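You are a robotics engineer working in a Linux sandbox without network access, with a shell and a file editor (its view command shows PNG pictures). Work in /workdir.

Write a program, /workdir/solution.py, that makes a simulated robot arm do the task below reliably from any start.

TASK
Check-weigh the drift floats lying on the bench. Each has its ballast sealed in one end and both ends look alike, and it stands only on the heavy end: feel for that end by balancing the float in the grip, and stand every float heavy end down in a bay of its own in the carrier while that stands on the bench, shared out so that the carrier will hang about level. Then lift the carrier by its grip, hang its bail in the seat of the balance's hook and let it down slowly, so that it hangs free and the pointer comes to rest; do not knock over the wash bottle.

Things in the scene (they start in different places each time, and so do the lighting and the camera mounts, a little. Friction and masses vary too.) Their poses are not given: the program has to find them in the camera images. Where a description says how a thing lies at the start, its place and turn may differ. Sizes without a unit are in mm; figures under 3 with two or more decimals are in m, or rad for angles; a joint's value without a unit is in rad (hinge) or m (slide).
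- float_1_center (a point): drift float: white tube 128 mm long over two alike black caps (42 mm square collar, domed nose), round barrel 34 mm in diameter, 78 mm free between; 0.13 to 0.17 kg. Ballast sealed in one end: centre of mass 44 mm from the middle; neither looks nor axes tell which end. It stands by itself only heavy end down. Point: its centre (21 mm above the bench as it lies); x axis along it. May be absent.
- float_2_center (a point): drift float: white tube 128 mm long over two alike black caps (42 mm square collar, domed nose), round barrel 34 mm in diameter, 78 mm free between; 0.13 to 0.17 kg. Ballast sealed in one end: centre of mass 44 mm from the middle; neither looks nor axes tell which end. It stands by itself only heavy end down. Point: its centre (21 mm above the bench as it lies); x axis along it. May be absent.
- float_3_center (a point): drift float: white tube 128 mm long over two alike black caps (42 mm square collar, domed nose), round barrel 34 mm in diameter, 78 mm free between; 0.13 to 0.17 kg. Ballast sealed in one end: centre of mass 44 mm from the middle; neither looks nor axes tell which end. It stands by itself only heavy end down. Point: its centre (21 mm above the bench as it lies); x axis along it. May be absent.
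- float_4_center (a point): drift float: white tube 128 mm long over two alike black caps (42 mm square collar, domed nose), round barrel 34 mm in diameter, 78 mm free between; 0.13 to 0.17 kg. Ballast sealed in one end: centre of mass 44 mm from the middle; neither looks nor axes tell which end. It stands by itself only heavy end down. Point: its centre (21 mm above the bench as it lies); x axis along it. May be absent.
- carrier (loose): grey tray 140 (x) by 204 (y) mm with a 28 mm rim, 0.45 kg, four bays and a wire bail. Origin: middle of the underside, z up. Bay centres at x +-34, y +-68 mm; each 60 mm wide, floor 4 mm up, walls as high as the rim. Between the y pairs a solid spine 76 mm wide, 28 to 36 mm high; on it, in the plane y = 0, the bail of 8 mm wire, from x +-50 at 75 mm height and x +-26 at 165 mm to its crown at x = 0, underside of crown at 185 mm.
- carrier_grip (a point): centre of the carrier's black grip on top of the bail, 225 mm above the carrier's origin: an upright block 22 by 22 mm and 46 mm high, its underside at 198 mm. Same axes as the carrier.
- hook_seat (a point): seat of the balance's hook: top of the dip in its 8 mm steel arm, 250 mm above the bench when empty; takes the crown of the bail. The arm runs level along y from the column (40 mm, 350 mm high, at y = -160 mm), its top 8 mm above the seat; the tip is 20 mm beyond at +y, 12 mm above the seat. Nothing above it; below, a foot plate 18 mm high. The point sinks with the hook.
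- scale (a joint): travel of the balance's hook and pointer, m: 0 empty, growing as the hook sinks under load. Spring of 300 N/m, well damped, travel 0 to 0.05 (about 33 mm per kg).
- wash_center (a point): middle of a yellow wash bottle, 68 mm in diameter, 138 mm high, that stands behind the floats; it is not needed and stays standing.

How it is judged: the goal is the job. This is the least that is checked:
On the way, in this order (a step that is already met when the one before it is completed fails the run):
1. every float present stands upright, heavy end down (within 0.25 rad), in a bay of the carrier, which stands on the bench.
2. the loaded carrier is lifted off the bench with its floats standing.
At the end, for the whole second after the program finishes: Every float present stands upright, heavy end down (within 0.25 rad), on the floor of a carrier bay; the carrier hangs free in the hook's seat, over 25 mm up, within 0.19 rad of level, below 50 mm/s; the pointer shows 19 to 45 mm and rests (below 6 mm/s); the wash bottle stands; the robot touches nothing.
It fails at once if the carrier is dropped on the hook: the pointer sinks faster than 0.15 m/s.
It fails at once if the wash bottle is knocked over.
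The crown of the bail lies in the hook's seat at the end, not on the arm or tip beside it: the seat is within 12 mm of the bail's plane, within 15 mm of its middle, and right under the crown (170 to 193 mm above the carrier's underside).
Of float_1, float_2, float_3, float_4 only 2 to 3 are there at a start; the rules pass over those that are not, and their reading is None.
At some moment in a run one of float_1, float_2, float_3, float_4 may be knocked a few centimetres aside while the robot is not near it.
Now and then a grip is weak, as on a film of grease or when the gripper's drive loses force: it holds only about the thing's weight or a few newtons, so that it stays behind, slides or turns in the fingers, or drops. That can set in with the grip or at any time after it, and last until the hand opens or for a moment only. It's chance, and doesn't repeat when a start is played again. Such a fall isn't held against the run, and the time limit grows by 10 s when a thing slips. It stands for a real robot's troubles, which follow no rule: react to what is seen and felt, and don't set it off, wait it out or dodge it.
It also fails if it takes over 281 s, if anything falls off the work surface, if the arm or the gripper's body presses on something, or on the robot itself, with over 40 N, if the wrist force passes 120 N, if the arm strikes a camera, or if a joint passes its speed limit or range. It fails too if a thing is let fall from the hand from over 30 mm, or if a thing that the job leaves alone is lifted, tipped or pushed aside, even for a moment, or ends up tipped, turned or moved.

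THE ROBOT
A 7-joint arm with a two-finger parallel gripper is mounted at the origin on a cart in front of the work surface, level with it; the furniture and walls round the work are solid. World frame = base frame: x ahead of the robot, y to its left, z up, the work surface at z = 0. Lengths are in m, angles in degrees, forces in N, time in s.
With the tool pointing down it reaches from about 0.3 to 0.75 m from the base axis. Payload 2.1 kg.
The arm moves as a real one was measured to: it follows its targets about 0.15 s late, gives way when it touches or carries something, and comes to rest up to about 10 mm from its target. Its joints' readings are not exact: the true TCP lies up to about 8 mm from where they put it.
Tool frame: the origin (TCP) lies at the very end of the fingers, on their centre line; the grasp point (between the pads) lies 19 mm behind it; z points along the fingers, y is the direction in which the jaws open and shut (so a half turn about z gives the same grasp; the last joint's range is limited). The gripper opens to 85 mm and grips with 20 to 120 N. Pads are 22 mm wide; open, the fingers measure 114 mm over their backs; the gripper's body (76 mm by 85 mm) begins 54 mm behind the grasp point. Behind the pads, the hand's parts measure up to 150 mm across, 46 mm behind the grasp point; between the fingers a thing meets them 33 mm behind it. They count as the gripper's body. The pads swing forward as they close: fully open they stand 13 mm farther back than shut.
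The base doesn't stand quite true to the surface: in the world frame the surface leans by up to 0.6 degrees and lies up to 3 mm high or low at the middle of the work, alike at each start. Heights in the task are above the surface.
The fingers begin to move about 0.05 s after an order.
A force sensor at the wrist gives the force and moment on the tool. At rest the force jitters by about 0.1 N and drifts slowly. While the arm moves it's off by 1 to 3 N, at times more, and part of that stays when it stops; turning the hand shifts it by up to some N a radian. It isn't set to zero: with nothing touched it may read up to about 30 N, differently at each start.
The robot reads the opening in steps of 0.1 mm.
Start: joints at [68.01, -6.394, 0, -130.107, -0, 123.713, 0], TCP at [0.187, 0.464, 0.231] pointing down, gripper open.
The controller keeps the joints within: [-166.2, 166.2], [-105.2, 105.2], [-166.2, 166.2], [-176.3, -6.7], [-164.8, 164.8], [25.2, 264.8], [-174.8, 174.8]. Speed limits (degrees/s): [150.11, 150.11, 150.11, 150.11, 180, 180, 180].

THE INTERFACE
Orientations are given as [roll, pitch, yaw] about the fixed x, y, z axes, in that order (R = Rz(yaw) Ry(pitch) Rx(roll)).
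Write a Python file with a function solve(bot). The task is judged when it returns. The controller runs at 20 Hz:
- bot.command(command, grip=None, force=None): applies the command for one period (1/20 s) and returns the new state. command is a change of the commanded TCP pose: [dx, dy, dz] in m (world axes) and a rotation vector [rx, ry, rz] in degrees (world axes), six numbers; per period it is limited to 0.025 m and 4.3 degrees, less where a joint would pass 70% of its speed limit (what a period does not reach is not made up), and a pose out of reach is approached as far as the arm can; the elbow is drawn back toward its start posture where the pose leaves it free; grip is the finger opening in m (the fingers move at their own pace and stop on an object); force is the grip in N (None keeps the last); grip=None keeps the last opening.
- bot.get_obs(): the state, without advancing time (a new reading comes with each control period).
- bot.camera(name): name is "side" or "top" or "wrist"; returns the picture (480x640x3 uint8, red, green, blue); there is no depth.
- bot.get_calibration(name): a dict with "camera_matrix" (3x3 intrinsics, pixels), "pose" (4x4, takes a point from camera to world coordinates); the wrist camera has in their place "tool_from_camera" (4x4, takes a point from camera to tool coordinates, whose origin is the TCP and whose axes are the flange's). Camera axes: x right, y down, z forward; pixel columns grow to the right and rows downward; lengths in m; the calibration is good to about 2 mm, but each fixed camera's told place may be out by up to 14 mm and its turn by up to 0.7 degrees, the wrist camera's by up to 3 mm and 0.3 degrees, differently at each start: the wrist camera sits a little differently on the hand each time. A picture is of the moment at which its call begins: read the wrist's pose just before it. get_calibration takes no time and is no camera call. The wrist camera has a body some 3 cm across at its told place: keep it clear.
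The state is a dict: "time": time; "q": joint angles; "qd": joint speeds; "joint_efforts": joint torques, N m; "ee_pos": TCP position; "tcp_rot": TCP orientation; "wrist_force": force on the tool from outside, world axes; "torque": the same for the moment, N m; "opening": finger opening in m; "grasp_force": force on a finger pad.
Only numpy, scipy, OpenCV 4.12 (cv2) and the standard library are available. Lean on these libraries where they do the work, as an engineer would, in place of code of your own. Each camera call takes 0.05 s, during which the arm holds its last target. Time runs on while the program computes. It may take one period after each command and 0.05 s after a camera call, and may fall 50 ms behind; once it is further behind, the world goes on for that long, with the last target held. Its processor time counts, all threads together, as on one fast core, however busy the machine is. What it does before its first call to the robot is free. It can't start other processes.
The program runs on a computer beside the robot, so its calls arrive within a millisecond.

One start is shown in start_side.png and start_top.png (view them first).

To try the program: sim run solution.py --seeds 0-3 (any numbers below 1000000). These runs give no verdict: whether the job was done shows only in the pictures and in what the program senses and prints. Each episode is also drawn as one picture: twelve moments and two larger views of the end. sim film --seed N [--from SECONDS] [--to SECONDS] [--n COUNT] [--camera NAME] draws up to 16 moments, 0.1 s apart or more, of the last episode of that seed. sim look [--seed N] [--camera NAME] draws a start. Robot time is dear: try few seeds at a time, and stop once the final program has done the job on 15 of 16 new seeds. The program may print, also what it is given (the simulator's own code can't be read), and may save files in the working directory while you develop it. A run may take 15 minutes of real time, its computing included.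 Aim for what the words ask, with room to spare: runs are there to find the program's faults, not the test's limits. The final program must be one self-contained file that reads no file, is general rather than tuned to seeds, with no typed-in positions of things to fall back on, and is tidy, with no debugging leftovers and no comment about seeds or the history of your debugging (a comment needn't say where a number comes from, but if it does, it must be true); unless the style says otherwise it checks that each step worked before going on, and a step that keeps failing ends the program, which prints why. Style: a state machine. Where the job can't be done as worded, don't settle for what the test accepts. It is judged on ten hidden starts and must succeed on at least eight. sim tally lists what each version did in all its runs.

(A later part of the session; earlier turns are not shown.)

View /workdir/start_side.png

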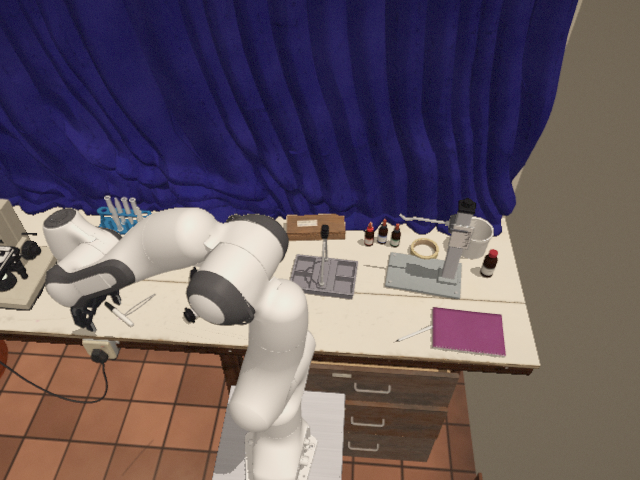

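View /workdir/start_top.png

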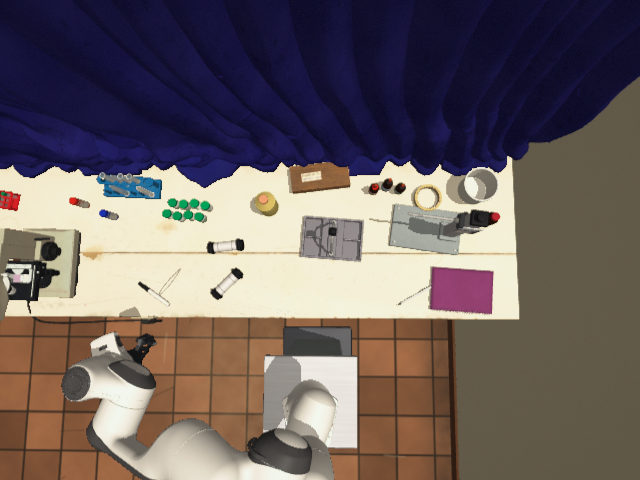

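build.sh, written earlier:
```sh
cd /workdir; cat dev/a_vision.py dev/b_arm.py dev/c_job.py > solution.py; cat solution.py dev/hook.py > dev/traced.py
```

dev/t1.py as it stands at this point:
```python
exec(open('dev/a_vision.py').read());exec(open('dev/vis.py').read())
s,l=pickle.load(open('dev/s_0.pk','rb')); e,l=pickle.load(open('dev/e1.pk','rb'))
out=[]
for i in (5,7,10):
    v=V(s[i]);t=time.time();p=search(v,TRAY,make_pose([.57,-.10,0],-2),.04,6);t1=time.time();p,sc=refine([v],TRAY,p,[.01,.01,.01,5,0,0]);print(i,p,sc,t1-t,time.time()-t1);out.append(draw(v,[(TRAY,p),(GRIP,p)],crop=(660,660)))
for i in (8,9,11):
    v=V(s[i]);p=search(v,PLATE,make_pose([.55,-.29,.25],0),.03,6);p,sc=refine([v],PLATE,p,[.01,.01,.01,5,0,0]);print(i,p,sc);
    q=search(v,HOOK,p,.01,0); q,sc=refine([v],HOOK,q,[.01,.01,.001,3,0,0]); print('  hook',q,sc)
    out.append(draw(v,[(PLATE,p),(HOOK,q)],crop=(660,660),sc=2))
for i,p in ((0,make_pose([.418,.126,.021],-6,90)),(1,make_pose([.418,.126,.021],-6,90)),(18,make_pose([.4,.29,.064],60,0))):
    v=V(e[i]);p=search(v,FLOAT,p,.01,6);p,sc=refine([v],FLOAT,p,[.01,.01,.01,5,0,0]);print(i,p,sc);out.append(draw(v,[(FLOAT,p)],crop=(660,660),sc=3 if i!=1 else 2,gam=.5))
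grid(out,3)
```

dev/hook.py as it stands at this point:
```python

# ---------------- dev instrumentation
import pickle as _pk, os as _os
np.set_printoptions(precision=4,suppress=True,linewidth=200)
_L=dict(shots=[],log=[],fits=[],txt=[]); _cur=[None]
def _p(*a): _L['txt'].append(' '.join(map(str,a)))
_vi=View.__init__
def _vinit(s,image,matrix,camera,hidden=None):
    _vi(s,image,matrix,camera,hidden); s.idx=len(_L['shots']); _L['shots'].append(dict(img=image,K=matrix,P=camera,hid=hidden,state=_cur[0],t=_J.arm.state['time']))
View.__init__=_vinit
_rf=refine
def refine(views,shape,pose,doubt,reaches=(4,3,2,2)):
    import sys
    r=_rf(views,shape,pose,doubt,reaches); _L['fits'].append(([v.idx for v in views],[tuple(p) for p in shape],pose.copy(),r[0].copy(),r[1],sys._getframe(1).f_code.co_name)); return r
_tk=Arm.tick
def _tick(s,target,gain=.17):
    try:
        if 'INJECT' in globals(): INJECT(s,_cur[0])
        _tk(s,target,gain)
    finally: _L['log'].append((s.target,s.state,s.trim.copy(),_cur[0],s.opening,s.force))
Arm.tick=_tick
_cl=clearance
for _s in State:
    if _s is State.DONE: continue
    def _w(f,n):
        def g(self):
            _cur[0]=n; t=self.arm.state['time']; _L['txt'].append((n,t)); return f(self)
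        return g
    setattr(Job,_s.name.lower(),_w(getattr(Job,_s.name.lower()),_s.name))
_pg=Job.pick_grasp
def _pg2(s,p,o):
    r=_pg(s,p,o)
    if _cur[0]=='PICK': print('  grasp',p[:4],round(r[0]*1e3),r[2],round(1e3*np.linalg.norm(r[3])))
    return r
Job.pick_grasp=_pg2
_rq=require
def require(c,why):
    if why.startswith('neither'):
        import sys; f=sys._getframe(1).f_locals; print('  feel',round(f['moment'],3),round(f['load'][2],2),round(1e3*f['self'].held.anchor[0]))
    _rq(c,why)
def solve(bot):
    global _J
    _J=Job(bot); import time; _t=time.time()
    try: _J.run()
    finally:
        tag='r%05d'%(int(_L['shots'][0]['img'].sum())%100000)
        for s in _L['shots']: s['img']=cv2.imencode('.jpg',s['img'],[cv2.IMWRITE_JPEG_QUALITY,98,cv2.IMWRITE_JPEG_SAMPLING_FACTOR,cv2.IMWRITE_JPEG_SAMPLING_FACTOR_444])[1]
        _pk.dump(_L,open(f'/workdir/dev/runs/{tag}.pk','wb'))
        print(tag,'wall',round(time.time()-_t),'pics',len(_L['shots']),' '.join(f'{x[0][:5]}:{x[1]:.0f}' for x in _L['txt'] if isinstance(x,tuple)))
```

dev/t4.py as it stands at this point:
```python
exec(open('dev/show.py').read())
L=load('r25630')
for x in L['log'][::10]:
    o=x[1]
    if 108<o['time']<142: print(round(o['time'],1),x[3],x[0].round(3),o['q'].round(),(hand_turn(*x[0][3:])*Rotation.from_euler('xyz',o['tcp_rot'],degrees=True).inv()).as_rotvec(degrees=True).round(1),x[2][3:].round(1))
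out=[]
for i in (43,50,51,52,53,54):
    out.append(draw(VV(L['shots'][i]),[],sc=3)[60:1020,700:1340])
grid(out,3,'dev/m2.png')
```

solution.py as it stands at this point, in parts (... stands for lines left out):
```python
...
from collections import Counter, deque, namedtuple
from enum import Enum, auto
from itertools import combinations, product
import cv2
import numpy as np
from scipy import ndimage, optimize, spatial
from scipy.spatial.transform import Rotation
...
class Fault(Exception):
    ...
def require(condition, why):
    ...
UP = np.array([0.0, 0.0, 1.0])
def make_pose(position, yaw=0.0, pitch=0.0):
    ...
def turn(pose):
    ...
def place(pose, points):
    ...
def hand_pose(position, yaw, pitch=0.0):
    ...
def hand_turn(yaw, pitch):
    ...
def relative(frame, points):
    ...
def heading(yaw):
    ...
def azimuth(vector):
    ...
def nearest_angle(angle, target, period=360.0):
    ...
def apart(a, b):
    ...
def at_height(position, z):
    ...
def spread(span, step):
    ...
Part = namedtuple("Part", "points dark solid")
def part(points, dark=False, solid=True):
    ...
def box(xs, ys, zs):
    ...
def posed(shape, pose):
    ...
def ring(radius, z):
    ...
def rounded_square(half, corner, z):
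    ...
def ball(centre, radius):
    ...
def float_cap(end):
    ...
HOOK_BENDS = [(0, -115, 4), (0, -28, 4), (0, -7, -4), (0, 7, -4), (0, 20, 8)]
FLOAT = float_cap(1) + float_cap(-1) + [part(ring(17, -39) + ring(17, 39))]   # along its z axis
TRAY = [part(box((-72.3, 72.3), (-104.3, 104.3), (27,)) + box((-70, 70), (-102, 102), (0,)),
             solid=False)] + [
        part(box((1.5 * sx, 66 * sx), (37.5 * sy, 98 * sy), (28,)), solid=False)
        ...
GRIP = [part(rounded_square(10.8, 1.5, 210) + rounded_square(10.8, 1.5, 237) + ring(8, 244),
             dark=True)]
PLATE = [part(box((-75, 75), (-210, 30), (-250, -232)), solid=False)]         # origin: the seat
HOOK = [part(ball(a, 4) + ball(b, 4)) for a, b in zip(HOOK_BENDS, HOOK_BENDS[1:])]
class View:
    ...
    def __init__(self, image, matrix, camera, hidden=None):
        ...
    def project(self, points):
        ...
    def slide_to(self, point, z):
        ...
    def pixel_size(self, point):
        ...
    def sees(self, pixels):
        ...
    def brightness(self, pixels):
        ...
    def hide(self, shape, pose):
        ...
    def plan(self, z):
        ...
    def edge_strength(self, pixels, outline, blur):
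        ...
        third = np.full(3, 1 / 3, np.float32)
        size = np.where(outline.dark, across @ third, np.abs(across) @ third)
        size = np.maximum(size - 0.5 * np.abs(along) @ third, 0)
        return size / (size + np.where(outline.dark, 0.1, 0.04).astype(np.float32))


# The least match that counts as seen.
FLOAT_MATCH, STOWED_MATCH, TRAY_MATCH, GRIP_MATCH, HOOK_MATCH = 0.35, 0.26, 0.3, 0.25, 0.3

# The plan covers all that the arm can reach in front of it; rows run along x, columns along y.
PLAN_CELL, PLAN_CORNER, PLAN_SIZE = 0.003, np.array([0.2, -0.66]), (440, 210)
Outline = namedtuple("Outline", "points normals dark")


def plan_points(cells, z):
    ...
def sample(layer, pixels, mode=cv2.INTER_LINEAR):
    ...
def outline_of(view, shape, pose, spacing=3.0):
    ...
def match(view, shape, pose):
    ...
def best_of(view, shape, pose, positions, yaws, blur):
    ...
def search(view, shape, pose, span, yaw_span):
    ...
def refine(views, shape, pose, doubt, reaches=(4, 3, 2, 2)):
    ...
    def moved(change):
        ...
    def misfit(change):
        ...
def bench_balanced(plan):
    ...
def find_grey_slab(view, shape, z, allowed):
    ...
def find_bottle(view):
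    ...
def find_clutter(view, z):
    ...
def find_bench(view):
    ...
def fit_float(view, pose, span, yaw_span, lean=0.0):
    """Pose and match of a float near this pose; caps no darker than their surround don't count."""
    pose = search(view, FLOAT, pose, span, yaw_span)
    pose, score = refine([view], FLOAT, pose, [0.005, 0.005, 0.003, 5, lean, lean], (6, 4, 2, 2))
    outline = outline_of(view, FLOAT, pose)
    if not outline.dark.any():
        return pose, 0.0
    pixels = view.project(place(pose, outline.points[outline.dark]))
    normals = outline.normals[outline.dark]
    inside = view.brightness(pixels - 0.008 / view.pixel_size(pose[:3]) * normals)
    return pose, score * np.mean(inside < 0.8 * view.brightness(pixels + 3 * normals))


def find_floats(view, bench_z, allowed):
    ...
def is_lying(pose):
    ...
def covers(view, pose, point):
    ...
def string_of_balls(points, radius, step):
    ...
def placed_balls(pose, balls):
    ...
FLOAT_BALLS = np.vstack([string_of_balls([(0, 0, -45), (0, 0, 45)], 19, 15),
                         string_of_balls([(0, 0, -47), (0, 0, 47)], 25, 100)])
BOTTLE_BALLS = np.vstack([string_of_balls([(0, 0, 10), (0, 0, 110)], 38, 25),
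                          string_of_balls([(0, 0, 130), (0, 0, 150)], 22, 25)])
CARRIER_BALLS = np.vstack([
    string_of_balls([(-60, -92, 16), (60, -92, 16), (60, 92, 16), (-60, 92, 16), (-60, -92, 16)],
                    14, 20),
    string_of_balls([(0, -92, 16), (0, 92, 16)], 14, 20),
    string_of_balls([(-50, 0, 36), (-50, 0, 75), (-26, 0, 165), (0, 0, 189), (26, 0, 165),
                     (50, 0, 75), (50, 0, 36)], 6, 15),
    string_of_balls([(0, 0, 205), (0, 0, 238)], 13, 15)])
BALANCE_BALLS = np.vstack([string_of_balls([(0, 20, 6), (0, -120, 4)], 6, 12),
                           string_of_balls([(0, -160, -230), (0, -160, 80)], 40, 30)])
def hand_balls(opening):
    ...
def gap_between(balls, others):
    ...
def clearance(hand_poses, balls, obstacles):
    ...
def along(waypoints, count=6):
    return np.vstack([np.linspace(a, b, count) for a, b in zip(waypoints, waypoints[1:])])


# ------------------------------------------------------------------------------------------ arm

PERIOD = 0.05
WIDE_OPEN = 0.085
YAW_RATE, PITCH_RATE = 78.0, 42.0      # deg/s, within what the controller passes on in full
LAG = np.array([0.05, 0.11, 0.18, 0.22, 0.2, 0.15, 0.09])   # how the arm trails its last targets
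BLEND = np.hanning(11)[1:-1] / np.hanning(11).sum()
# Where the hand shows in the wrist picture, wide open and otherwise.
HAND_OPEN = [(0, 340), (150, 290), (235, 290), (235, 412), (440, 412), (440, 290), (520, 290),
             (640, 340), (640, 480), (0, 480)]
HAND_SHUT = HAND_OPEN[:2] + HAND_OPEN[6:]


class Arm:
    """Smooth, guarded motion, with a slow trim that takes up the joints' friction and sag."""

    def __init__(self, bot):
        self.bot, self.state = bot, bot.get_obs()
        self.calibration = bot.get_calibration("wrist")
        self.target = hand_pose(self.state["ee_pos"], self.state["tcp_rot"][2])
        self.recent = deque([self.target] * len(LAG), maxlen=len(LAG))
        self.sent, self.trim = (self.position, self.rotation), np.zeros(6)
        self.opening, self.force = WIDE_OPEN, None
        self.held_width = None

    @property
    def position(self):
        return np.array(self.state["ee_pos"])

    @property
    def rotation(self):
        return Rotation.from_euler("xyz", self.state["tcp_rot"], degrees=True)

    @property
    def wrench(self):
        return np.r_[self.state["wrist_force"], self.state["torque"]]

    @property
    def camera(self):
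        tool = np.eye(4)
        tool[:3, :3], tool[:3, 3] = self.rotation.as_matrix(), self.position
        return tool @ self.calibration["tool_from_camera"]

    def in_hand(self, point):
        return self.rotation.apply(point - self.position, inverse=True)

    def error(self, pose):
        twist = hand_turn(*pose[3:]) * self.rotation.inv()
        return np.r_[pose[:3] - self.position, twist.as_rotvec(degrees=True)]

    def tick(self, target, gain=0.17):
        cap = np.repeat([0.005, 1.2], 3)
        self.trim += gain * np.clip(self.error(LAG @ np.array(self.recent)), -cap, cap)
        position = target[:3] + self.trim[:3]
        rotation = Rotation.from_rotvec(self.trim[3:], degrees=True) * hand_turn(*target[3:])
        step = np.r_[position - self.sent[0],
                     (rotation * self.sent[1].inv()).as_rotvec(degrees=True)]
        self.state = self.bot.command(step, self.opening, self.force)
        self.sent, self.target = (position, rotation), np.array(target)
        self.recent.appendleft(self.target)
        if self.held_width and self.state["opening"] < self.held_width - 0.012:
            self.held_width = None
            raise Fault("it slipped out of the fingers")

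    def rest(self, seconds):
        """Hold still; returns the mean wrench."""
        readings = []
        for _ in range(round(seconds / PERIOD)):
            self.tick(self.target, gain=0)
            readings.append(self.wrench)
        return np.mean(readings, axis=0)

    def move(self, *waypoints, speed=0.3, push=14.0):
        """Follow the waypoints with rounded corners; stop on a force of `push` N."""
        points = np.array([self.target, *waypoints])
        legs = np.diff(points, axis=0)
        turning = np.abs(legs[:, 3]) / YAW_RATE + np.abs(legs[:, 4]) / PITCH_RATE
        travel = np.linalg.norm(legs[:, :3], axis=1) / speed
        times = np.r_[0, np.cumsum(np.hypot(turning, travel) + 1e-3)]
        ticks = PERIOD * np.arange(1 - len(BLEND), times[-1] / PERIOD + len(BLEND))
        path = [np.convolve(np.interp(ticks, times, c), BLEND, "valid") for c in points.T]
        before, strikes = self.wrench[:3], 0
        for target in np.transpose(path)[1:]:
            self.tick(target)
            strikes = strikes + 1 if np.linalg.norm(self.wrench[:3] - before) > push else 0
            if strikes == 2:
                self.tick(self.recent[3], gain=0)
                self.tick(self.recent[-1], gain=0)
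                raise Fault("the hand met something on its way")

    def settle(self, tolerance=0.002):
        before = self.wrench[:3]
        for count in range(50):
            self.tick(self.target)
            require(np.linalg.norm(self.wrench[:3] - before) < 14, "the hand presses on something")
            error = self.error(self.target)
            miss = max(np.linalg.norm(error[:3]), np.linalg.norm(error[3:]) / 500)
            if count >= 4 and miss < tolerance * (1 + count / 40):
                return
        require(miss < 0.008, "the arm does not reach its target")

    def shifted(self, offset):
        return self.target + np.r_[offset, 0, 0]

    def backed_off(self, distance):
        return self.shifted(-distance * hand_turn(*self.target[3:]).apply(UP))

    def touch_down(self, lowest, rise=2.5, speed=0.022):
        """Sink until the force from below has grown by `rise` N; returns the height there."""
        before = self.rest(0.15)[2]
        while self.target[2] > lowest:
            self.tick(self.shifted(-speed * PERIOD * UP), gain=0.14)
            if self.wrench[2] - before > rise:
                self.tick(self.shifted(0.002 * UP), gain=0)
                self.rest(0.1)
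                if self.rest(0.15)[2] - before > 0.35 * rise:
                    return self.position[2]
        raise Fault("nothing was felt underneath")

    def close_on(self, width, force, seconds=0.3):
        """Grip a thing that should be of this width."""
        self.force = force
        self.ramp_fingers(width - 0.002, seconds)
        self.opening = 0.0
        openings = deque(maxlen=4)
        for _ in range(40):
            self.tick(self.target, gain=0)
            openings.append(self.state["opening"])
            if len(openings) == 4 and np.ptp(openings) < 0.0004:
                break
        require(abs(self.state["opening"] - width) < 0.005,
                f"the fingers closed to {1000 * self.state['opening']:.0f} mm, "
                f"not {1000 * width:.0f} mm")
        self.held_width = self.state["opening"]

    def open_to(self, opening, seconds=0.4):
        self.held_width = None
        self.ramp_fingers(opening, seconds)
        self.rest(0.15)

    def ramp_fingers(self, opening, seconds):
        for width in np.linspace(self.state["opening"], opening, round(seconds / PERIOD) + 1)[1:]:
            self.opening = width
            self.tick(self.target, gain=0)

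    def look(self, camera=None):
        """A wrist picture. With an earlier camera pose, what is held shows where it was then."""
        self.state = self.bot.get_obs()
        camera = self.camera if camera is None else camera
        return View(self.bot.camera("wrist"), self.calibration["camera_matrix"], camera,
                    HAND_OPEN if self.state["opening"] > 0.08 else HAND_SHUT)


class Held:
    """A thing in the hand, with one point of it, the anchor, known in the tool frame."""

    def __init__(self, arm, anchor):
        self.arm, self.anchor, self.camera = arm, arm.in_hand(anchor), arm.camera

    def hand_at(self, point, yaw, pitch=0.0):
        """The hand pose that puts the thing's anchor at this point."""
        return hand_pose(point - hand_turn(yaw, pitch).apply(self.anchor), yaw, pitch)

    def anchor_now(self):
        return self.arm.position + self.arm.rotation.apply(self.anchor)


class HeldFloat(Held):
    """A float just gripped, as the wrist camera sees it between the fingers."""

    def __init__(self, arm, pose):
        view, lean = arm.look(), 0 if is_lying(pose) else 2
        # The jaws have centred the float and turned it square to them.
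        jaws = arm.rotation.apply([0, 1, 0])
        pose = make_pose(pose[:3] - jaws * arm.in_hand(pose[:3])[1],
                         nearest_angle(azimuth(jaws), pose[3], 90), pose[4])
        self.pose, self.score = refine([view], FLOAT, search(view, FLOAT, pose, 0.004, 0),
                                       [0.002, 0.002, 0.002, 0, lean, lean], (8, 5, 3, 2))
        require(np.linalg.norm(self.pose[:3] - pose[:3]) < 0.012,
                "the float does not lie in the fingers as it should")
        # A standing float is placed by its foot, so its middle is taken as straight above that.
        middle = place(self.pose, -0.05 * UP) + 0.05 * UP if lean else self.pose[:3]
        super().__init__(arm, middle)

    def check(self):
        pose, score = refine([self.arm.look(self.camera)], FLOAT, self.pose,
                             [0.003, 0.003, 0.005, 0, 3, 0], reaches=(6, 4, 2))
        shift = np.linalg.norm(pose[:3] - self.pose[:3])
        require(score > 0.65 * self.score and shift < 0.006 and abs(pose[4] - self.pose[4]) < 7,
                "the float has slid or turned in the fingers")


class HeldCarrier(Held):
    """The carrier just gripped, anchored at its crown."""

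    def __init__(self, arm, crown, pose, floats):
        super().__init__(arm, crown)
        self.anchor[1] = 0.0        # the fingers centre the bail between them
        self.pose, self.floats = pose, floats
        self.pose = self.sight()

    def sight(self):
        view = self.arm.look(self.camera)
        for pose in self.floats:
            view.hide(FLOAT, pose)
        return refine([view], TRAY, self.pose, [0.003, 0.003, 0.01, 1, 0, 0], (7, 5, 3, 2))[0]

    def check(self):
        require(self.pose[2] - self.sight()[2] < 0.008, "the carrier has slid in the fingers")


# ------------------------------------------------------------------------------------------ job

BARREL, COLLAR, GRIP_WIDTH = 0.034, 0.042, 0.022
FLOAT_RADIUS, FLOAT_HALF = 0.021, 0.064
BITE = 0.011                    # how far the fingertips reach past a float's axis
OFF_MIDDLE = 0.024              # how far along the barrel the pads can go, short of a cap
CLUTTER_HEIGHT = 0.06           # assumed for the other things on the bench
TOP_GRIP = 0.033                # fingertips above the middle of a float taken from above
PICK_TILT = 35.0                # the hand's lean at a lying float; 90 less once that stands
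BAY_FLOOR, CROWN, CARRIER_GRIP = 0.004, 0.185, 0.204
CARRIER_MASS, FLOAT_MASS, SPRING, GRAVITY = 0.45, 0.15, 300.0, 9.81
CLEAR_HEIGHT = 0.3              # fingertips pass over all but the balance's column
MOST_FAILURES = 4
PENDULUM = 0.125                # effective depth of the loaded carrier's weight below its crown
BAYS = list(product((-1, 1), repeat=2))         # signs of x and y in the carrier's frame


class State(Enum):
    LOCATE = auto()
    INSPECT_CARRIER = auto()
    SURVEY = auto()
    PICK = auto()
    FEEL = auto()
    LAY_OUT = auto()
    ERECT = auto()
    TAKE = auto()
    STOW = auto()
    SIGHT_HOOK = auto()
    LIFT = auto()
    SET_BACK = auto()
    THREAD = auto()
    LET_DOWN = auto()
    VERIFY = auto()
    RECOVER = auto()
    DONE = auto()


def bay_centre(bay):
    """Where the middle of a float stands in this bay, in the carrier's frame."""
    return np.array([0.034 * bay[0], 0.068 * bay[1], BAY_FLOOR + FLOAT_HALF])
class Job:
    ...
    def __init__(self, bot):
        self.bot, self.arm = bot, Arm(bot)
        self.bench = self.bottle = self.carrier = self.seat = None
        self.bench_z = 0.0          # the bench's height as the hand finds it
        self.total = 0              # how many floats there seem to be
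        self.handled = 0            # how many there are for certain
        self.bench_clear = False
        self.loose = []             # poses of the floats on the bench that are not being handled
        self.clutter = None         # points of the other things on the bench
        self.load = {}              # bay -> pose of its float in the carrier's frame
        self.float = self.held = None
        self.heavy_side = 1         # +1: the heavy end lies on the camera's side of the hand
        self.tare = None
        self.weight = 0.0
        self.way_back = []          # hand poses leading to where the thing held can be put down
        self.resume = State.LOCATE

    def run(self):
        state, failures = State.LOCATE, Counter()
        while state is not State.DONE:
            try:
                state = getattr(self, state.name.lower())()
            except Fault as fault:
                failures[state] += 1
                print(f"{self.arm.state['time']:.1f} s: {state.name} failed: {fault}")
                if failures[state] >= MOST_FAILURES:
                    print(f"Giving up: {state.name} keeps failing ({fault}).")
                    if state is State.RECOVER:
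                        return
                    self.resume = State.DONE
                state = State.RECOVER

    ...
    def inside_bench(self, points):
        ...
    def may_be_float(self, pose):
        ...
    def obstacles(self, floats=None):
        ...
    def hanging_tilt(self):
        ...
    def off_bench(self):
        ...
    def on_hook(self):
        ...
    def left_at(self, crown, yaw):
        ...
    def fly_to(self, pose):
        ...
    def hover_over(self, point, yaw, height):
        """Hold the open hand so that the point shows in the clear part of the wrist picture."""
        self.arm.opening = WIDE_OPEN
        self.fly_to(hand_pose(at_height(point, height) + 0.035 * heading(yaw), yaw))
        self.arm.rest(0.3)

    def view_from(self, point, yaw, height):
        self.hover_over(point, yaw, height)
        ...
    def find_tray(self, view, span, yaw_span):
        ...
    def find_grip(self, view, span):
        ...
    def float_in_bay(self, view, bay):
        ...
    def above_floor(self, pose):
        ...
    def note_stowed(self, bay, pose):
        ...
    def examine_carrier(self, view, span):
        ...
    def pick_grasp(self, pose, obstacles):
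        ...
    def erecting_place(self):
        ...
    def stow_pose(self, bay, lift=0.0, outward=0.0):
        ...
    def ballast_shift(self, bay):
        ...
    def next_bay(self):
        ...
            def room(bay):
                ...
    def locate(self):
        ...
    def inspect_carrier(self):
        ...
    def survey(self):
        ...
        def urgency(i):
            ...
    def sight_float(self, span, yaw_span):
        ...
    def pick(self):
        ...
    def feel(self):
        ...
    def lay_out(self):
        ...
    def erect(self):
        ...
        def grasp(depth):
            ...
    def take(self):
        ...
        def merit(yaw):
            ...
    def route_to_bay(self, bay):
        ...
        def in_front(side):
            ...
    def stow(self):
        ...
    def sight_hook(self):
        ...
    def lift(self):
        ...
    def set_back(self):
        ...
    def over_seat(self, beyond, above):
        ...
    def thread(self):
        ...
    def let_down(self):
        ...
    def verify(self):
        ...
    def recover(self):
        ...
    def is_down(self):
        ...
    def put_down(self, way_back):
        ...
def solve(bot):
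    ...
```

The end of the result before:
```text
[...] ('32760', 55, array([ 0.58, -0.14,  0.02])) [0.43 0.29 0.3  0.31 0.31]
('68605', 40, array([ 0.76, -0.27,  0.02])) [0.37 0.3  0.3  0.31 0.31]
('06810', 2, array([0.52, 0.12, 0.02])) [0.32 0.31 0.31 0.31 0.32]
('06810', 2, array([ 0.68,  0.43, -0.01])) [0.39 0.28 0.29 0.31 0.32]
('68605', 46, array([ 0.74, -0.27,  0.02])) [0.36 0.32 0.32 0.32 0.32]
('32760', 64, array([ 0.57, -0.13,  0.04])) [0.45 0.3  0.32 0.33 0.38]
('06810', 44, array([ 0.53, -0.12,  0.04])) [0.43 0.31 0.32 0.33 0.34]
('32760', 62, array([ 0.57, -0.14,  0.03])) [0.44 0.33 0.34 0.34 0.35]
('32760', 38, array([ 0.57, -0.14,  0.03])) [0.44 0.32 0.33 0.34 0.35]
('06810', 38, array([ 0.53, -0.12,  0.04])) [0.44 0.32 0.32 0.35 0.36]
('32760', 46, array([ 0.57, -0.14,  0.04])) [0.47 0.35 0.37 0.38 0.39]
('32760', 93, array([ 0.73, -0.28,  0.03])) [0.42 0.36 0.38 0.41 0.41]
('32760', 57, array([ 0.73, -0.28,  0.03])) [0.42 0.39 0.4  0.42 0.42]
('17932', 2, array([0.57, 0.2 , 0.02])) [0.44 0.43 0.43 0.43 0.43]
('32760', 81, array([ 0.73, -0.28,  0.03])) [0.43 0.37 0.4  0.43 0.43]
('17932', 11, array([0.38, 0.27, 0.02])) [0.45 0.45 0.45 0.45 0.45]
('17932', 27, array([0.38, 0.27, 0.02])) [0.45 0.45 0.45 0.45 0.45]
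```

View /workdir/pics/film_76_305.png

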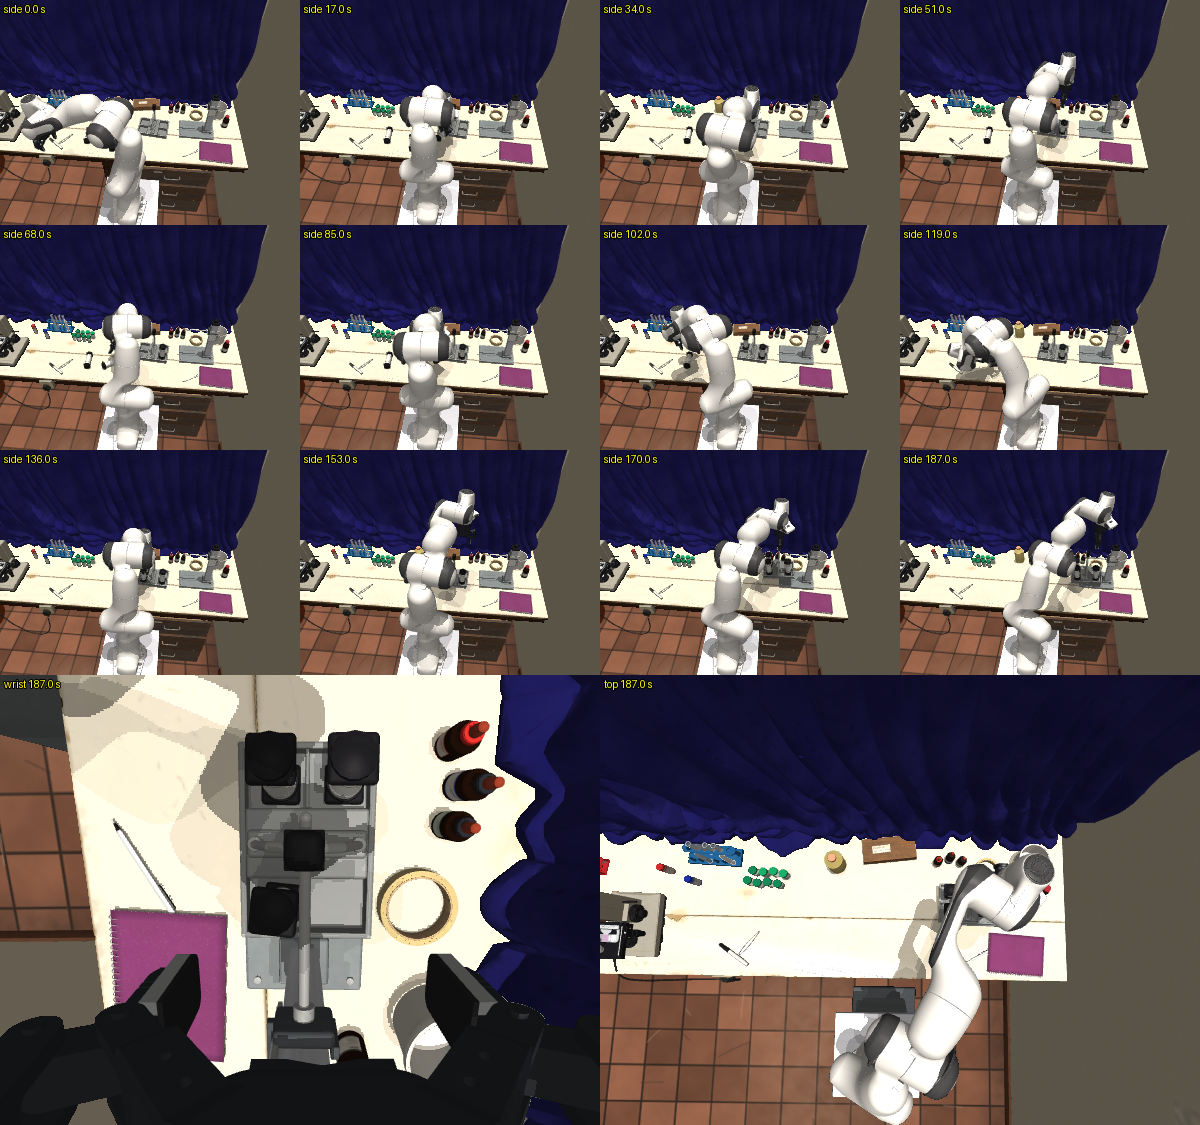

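```bash
cd /workdir && python3 - <<'E'
exec(open('dev/ed.py').read())
edit('dev/a_vision.py',("inside < 0.8 * view","inside < 0.85 * view"),("0.35, 0.26, 0.3, 0.25, 0.3","0.35, 0.24, 0.3, 0.25, 0.3"))
edit('dev/c_job.py',
("""        self.resume = State.LOCATE

    def run(self):
        state, failures = State.LOCATE, Counter()
""","""        self.resume = State.LOCATE
        self.failures = Counter()

    def run(self):
        state = State.LOCATE
"""),
("                failures[state] += 1","                self.failures[state] += 1"),
("if failures[state] >=","if self.failures[state] >="),
('''        """Hold the open hand so that the point shows in the clear part of the wrist picture."""
''','''        """Hold the open hand so that the point shows in the clear part of the wrist picture.

        After a look has failed the viewpoint changes, in case glare or a smear was to blame.
        """
        aside = (0, 0.025, -0.025)[sum(self.failures[state] for state in LOOKING) % 3]
        point = at_height(point, height) + 0.035 * heading(yaw) + aside * heading(yaw + 90)
'''),
("self.fly_to(hand_pose(at_height(point, height) + 0.035 * heading(yaw), yaw))","self.fly_to(hand_pose(point, yaw))"),
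("""    DONE = auto()

""","""    DONE = auto()


LOOKING = (State.INSPECT_CARRIER, State.SURVEY, State.SIGHT_HOOK, State.VERIFY)

"""))
E
sh dev/build.sh; awk 'length>100' solution.py
for k in 1 2; do sed "s/_J=Job(bot);/_J=Job(bot); _J.failures[State.SURVEY]=$k;/" dev/traced.py > dev/aside$k.py; done
(sim run dev/aside1.py --seeds 301,305; sim run dev/aside2.py --seeds 301,305) | grep -v "grasp\|peaks\|drawn\|feel"
```

```text
seed 301: ran (137.37 s, 3.22 s of it while the program computed)
  printed:
    104.3 s: SURVEY failed: a float is missing
    Done: 2 floats leaning at most 1.4 deg, carrier 0.7 deg off level, crown 0 mm across and -2 mm along from the seat, hook sunk by 27 mm under 7.3 N.
    r17932 wall 223 pics 45 LOCAT:0 INSPE:0 SURVE:4 PICK:7 FEEL:13 LAY_O:15 ERECT:20 TAKE:33 STOW:37 SURVE:48 PICK:51 FEEL:57 LAY_O:59 ERECT:64 TAKE:77 STOW:80 SURVE:92 INSPE:94 SURVE:97 RECOV:104 INSPE:104 SIGHT:106 LIFT:109 THREA:118 LET_D:123 VERIF:131
seed 305: ran (177.27 s, 2.12 s of it while the program computed)
  printed:
    Done: 3 floats leaning at most 9.2 deg, carrier 3.2 deg off level, crown 1 mm across and 2 mm along from the seat, hook sunk by 31 mm under 8.8 N.
    r71930 wall 316 pics 53 LOCAT:0 INSPE:0 SURVE:4 PICK:7 FEEL:13 LAY_O:15 ERECT:21 TAKE:33 STOW:36 SURVE:50 PICK:53 FEEL:59 LAY_O:61 ERECT:65 TAKE:78 STOW:82 SURVE:97 PICK:99 FEEL:106 LAY_O:107 ERECT:112 TAKE:124 STOW:128 SURVE:142 INSPE:144 SIGHT:146 LIFT:149 THREA:157 LET_D:162 VERIF:171
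2 run
seed 301: ran (128.71 s, 2.51 s of it while the program computed)
  printed:
    Done: 2 floats leaning at most 1.7 deg, carrier 1.0 deg off level, crown 0 mm across and -2 mm along from the seat, hook sunk by 26 mm under 7.4 N.
    r17932 wall 198 pics 40 LOCAT:0 INSPE:0 SURVE:4 PICK:7 FEEL:13 LAY_O:15 ERECT:21 TAKE:34 STOW:37 SURVE:49 PICK:51 FEEL:58 LAY_O:59 ERECT:65 TAKE:77 STOW:81 SURVE:93 INSPE:95 SIGHT:97 LIFT:100 THREA:109 LET_D:114 VERIF:123
seed 305: ran (177.7 s, 2.85 s of it while the program computed)
  printed:
    Done: 3 floats leaning at most 9.8 deg, carrier 3.4 deg off level, crown 0 mm across and 1 mm along from the seat, hook sunk by 29 mm under 8.8 N.
    r71930 wall 320 pics 53 LOCAT:0 INSPE:0 SURVE:4 PICK:7 FEEL:14 LAY_O:15 ERECT:21 TAKE:33 STOW:36 SURVE:51 PICK:53 FEEL:59 LAY_O:61 ERECT:66 TAKE:79 STOW:82 SURVE:98 PICK:100 FEEL:106 LAY_O:108 ERECT:113 TAKE:125 STOW:129 SURVE:142 INSPE:144 SIGHT:147 LIFT:150 THREA:158 LET_D:163 VERIF:172
2 run
```

```bash
cd /workdir && md5sum solution.py; time sim run solution.py --seeds 400-407
```

```text
ac3bb8b95762260ee59e2755216f8eec  solution.py
seed 400: ran (193.76 s, 3.71 s of it while the program computed)
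  peaks (forces smoothed over 0.04 s; joint_speed as a share of its limit): {'wrist_N': 10.4, 'joint_speed': 0.66}
  printed:
    60.7 s: FEEL failed: the float has slid or turned in the fingers
    Done: 3 floats leaning at most 8.9 deg, carrier 4.8 deg off level, crown -0 mm across and -1 mm along from the seat, hook sunk by 33 mm under 9.3 N.
seed 401: ran (221.61 s, 6.16 s of it while the program computed)
  peaks (forces smoothed over 0.04 s; joint_speed as a share of its limit): {'wrist_N': 9.67, 'joint_speed': 0.54}
  printed:
    27.5 s: ERECT failed: it slipped out of the fingers
    43.0 s: FEEL failed: the float's weight is not felt in the hand
    Done: 3 floats leaning at most 6.9 deg, carrier 3.7 deg off level, crown 0 mm across and -0 mm along from the seat, hook sunk by 33 mm under 9.0 N.
seed 402: ran (181.87 s, 3.42 s of it while the program computed)
  peaks (forces smoothed over 0.04 s; joint_speed as a share of its limit): {'wrist_N': 9.64, 'joint_speed': 0.57}
  printed:
    Done: 3 floats leaning at most 7.2 deg, carrier 3.9 deg off level, crown 1 mm across and -1 mm along from the seat, hook sunk by 32 mm under 9.2 N.
seed 403: ran (182.94 s, 3.04 s of it while the program computed)
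  peaks (forces smoothed over 0.04 s; joint_speed as a share of its limit): {'wrist_N': 9.84, 'joint_speed': 0.48}
  printed:
    Done: 3 floats leaning at most 7.9 deg, carrier 2.8 deg off level, crown 0 mm across and -0 mm along from the seat, hook sunk by 37 mm under 9.3 N.
seed 404: ran (128.09 s, 2.34 s of it while the program computed)
  peaks (forces smoothed over 0.04 s; joint_speed as a share of its limit): {'wrist_N': 7.9, 'joint_speed': 0.52}
  printed:
    Done: 2 floats leaning at most 1.2 deg, carrier 0.7 deg off level, crown 1 mm across and -0 mm along from the seat, hook sunk by 25 mm under 7.5 N.
seed 405: ran (147.86 s, 2.66 s of it while the program computed)
  peaks (forces smoothed over 0.04 s; joint_speed as a share of its limit): {'wrist_N': 7.97, 'joint_speed': 0.52}
  printed:
    67.7 s: ERECT failed: it slipped out of the fingers
    Done: 2 floats leaning at most 0.8 deg, carrier 1.0 deg off level, crown -0 mm across and -1 mm along from the seat, hook sunk by 25 mm under 7.3 N.
seed 406: ran (132.35 s, 3.3 s of it while the program computed)
  peaks (forces smoothed over 0.04 s; joint_speed as a share of its limit): {'wrist_N': 8.25, 'joint_speed': 0.52}
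  printed:
    73.2 s: ERECT failed: the float has slid or turned in the fingers
    Done: 2 floats leaning at most 2.4 deg, carrier 1.2 deg off level, crown 1 mm across and -1 mm along from the seat, hook sunk by 25 mm under 7.4 N.
seed 407: ran (130.07 s, 3.02 s of it while the program computed)
  peaks (forces smoothed over 0.04 s; joint_speed as a share of its limit): {'wrist_N': 8.05, 'joint_speed': 0.53}
  printed:
    Done: 2 floats leaning at most 1.9 deg, carrier 1.5 deg off level, crown -1 mm across and -2 mm along from the seat, hook sunk by 27 mm under 7.7 N.
seed 400 drawn, picture: /workdir/pics/film_92_400.png
seed 401 drawn, picture: /workdir/pics/film_92_401.png
seed 402 drawn, picture: /workdir/pics/film_92_402.png
seed 403 drawn, picture: /workdir/pics/film_92_403.png
seed 404 drawn, picture: /workdir/pics/film_92_404.png
seed 405 drawn, picture: /workdir/pics/film_92_405.png
seed 406 drawn, picture: /workdir/pics/film_92_406.png
seed 407 drawn, picture: /workdir/pics/film_92_407.png
8 run

real	10m35.989s
user	0m0.028s
sys	0m0.024s
```

```bash
cd /workdir && time sim run solution.py --seeds 408-415; sim tally | tail -8
```

```text
seed 408: ran (175.4 s, 2.55 s of it while the program computed)
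  peaks (forces smoothed over 0.04 s; joint_speed as a share of its limit): {'wrist_N': 9.56, 'joint_speed': 0.59}
  printed:
    Done: 3 floats leaning at most 8.7 deg, carrier 4.5 deg off level, crown 1 mm across and -0 mm along from the seat, hook sunk by 31 mm under 9.1 N.
seed 409: ran (200.3 s, 3.7 s of it while the program computed)
  peaks (forces smoothed over 0.04 s; joint_speed as a share of its limit): {'wrist_N': 9.81, 'joint_speed': 0.52}
  printed:
    71.9 s: ERECT failed: it slipped out of the fingers
    Done: 3 floats leaning at most 7.3 deg, carrier 4.1 deg off level, crown 0 mm across and -2 mm along from the seat, hook sunk by 30 mm under 9.0 N.
seed 410: ran (101.7 s, 3.15 s of it while the program computed)
  peaks (forces smoothed over 0.04 s; joint_speed as a share of its limit): {'wrist_N': 8.9, 'joint_speed': 0.49}
  printed:
    96.7 s: PICK failed: the float lies too close to the wash bottle
    97.7 s: PICK failed: the float lies too close to the wash bottle
    98.9 s: PICK failed: the float lies too close to the wash bottle
    100.0 s: PICK failed: the float lies too close to the wash bottle
    Giving up: PICK keeps failing (the float lies too close to the wash bottle).
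seed 411: ran (201.95 s, 3.6 s of it while the program computed)
  peaks (forces smoothed over 0.04 s; joint_speed as a share of its limit): {'wrist_N': 9.48, 'joint_speed': 0.57}
  printed:
    25.3 s: ERECT failed: it slipped out of the fingers
    Done: 3 floats leaning at most 8.8 deg, carrier 3.4 deg off level, crown -0 mm across and -0 mm along from the seat, hook sunk by 27 mm under 9.0 N.
seed 412: ran (145.86 s, 3.26 s of it while the program computed)
  peaks (forces smoothed over 0.04 s; joint_speed as a share of its limit): {'wrist_N': 7.92, 'joint_speed': 0.52}
  printed:
    82.1 s: STOW failed: the float has slid or turned in the fingers
    Done: 2 floats leaning at most 2.4 deg, carrier 0.5 deg off level, crown 1 mm across and -0 mm along from the seat, hook sunk by 25 mm under 7.5 N.
seed 413: ran (128.86 s, 2.51 s of it while the program computed)
  peaks (forces smoothed over 0.04 s; joint_speed as a share of its limit): {'wrist_N': 8.78, 'joint_speed': 0.65}
  printed:
    Done: 2 floats leaning at most 0.9 deg, carrier 0.3 deg off level, crown 0 mm across and -1 mm along from the seat, hook sunk by 24 mm under 7.4 N.
seed 414: ran (181.35 s, 3.05 s of it while the program computed)
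  peaks (forces smoothed over 0.04 s; joint_speed as a share of its limit): {'wrist_N': 9.6, 'joint_speed': 0.53}
  printed:
    Done: 3 floats leaning at most 8.9 deg, carrier 4.6 deg off level, crown 0 mm across and -1 mm along from the seat, hook sunk by 32 mm under 9.3 N.
seed 415: ran (177.12 s, 2.52 s of it while the program computed)
  peaks (forces smoothed over 0.04 s; joint_speed as a share of its limit): {'wrist_N': 9.19, 'joint_speed': 0.52}
  printed:
    Done: 3 floats leaning at most 8.1 deg, carrier 3.9 deg off level, crown 1 mm across and -1 mm along from the seat, hook sunk by 29 mm under 8.7 N.
seed 408 drawn, picture: /workdir/pics/film_100_408.png
seed 409 drawn, picture: /workdir/pics/film_100_409.png
seed 410 drawn, picture: /workdir/pics/film_100_410.png
seed 411 drawn, picture: /workdir/pics/film_100_411.png
seed 412 drawn, picture: /workdir/pics/film_100_412.png
seed 413 drawn, picture: /workdir/pics/film_100_413.png
seed 414 drawn, picture: /workdir/pics/film_100_414.png
seed 415 drawn, picture: /workdir/pics/film_100_415.png
8 run
version 12, dev/injected.py: 4 runs, on seeds 2-4,8; peak wrist force 10 N, highest fall 711 mm
version 13, dev/traced.py: 4 runs, on seeds 100-103; peak wrist force 12 N, highest fall 0 mm
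version 14, dev/traced.py: 8 runs, on seeds 102,202,213,220,301,305-307; peak wrist force 10 N, highest fall 24 mm
version 15, dev/blind.py: 1 runs, on seeds 102; peak wrist force 12 N, highest fall 0 mm
version 16, solution.py: 8 runs, on seeds 300-307; peak wrist force 10 N, highest fall 2 mm
version 17, dev/aside1.py: 2 runs, on seeds 301,305; peak wrist force 9 N, highest fall 1 mm
version 18, dev/aside2.py: 2 runs, on seeds 301,305; peak wrist force 9 N, highest fall 0 mm
version 19, solution.py as it stands: 16 runs, on seeds 400-415; peak wrist force 10 N, highest fall 16 mm

real	12m30.416s
user	0m0.030s
sys	0m0.008s
```

```bash
cd /workdir && python3 - <<'E'
import cv2,numpy as np,glob
t=[]
for s in range(400,416):
    im=cv2.imread(glob.glob(f'pics/film_*_{s}.png')[0])
    a=im[675:1025,150:450]; b=cv2.resize(im[795:935,740:1100],(300,117)); c=cv2.resize(im[510:610,1020:1160],(300,214),interpolation=cv2.INTER_CUBIC)
    t.append(cv2.putText(np.vstack([a,b,c]).copy(),str(s),(5,25),0,.8,(0,0,255),2))
cv2.imwrite('dev/m.png',np.vstack([np.hstack(t[:4]),np.hstack(t[4:8])])); cv2.imwrite('dev/m2.png',np.vstack([np.hstack(t[8:12]),np.hstack(t[12:])]))
E
```

View /workdir/dev/m.png

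View /workdir/dev/m2.png

View /workdir/pics/film_100_410.png

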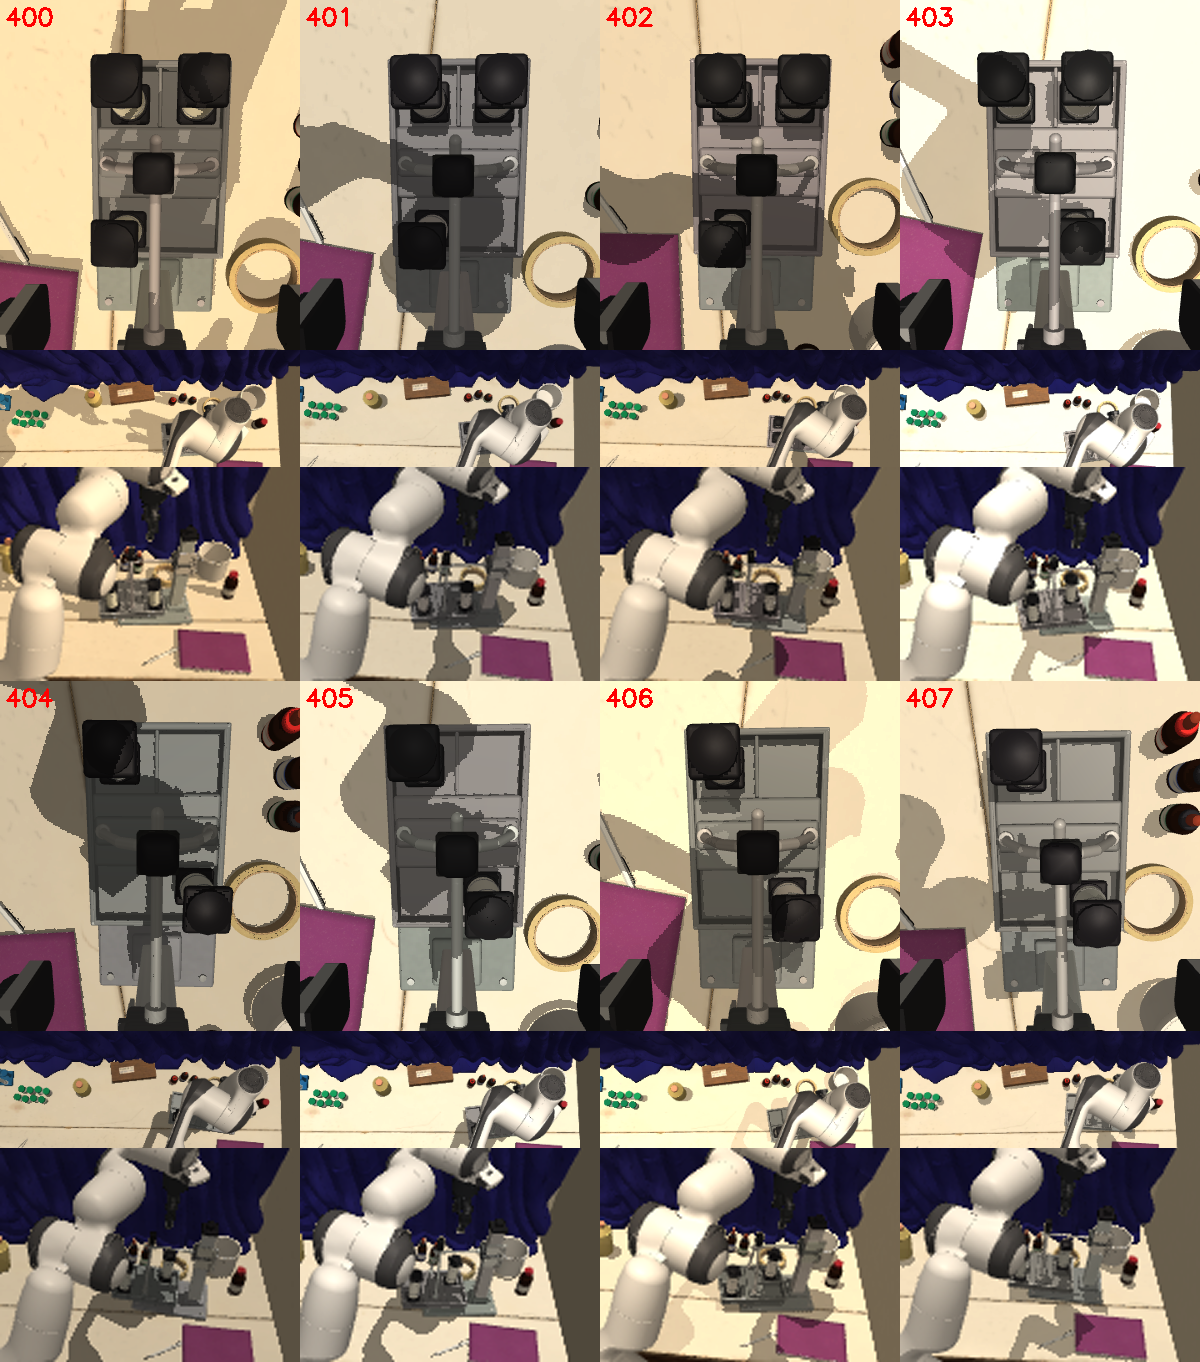

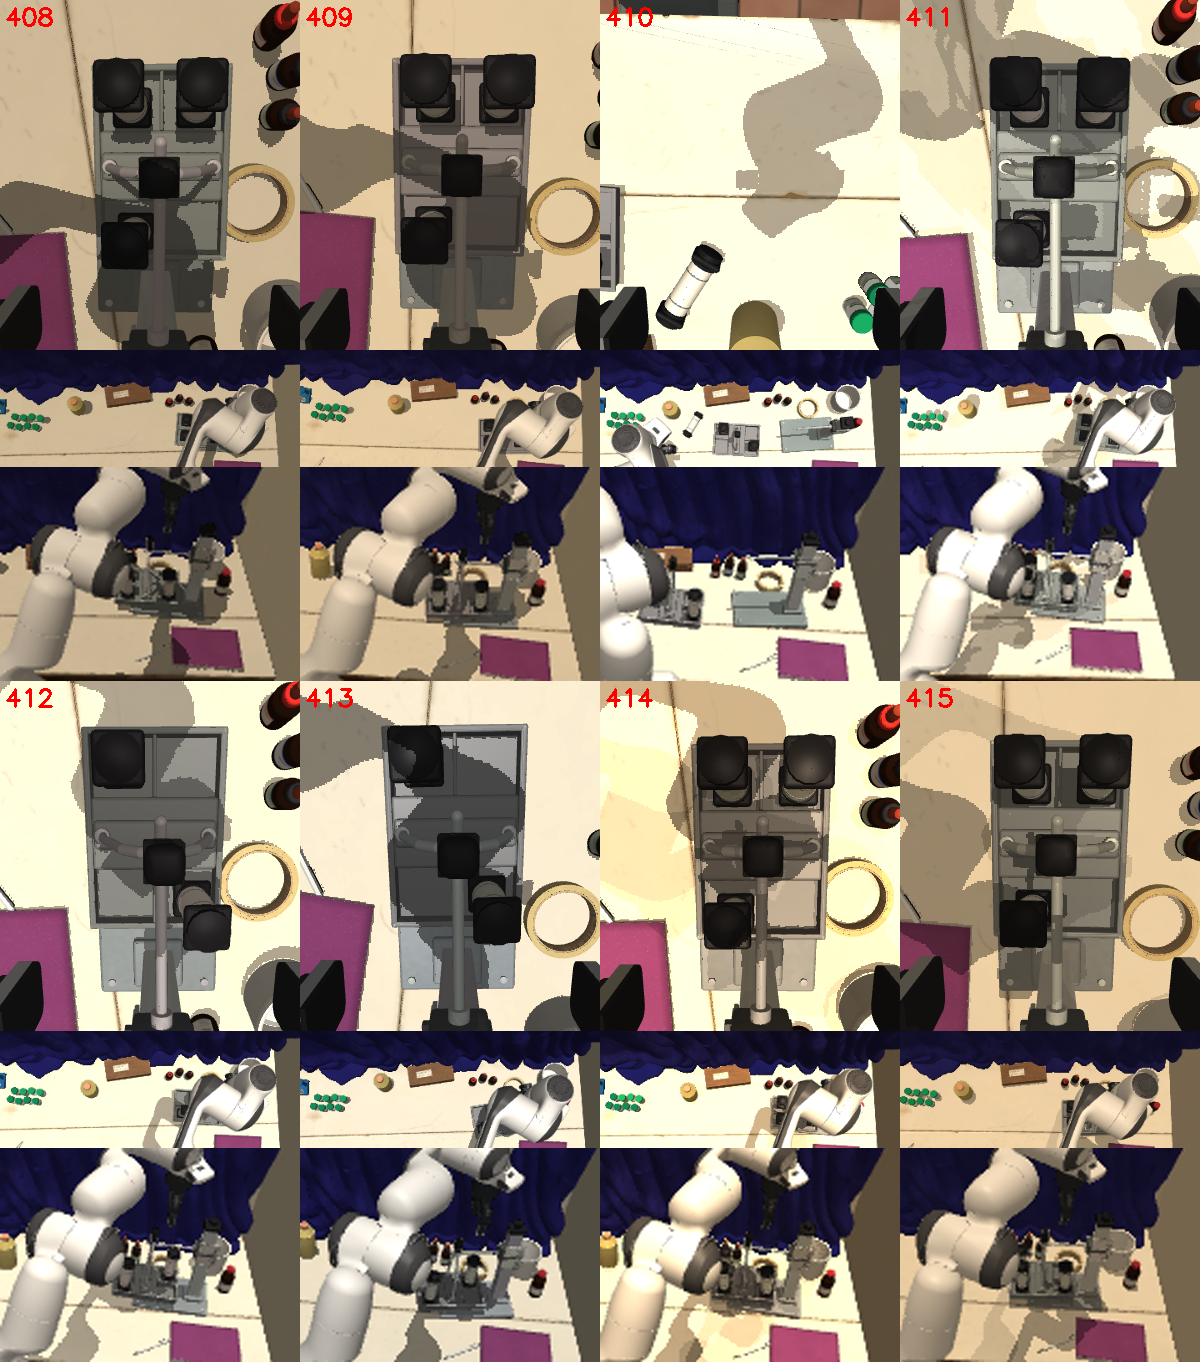

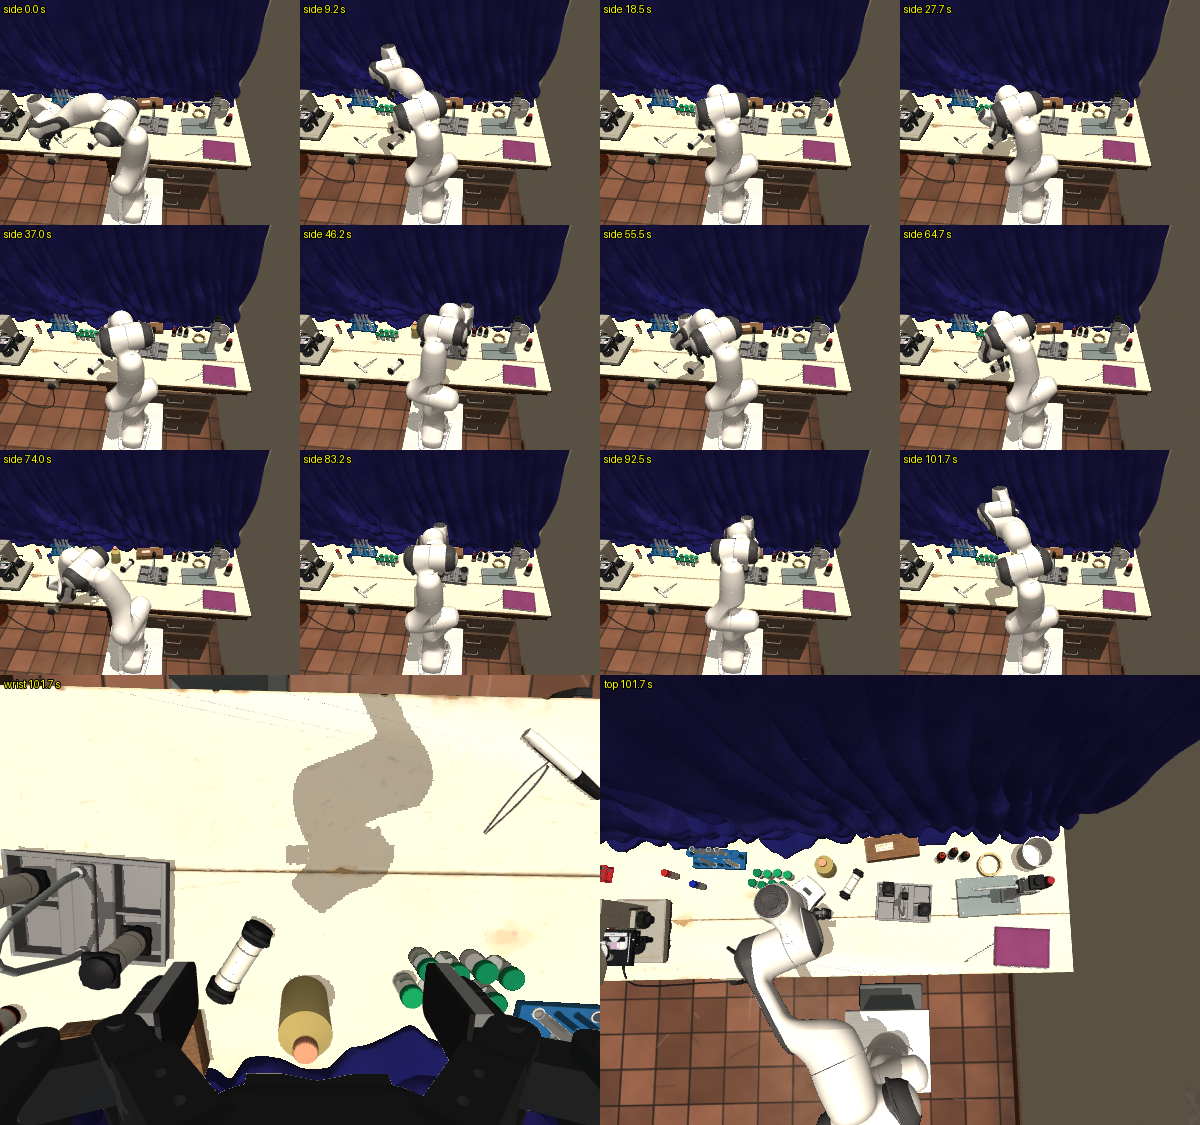

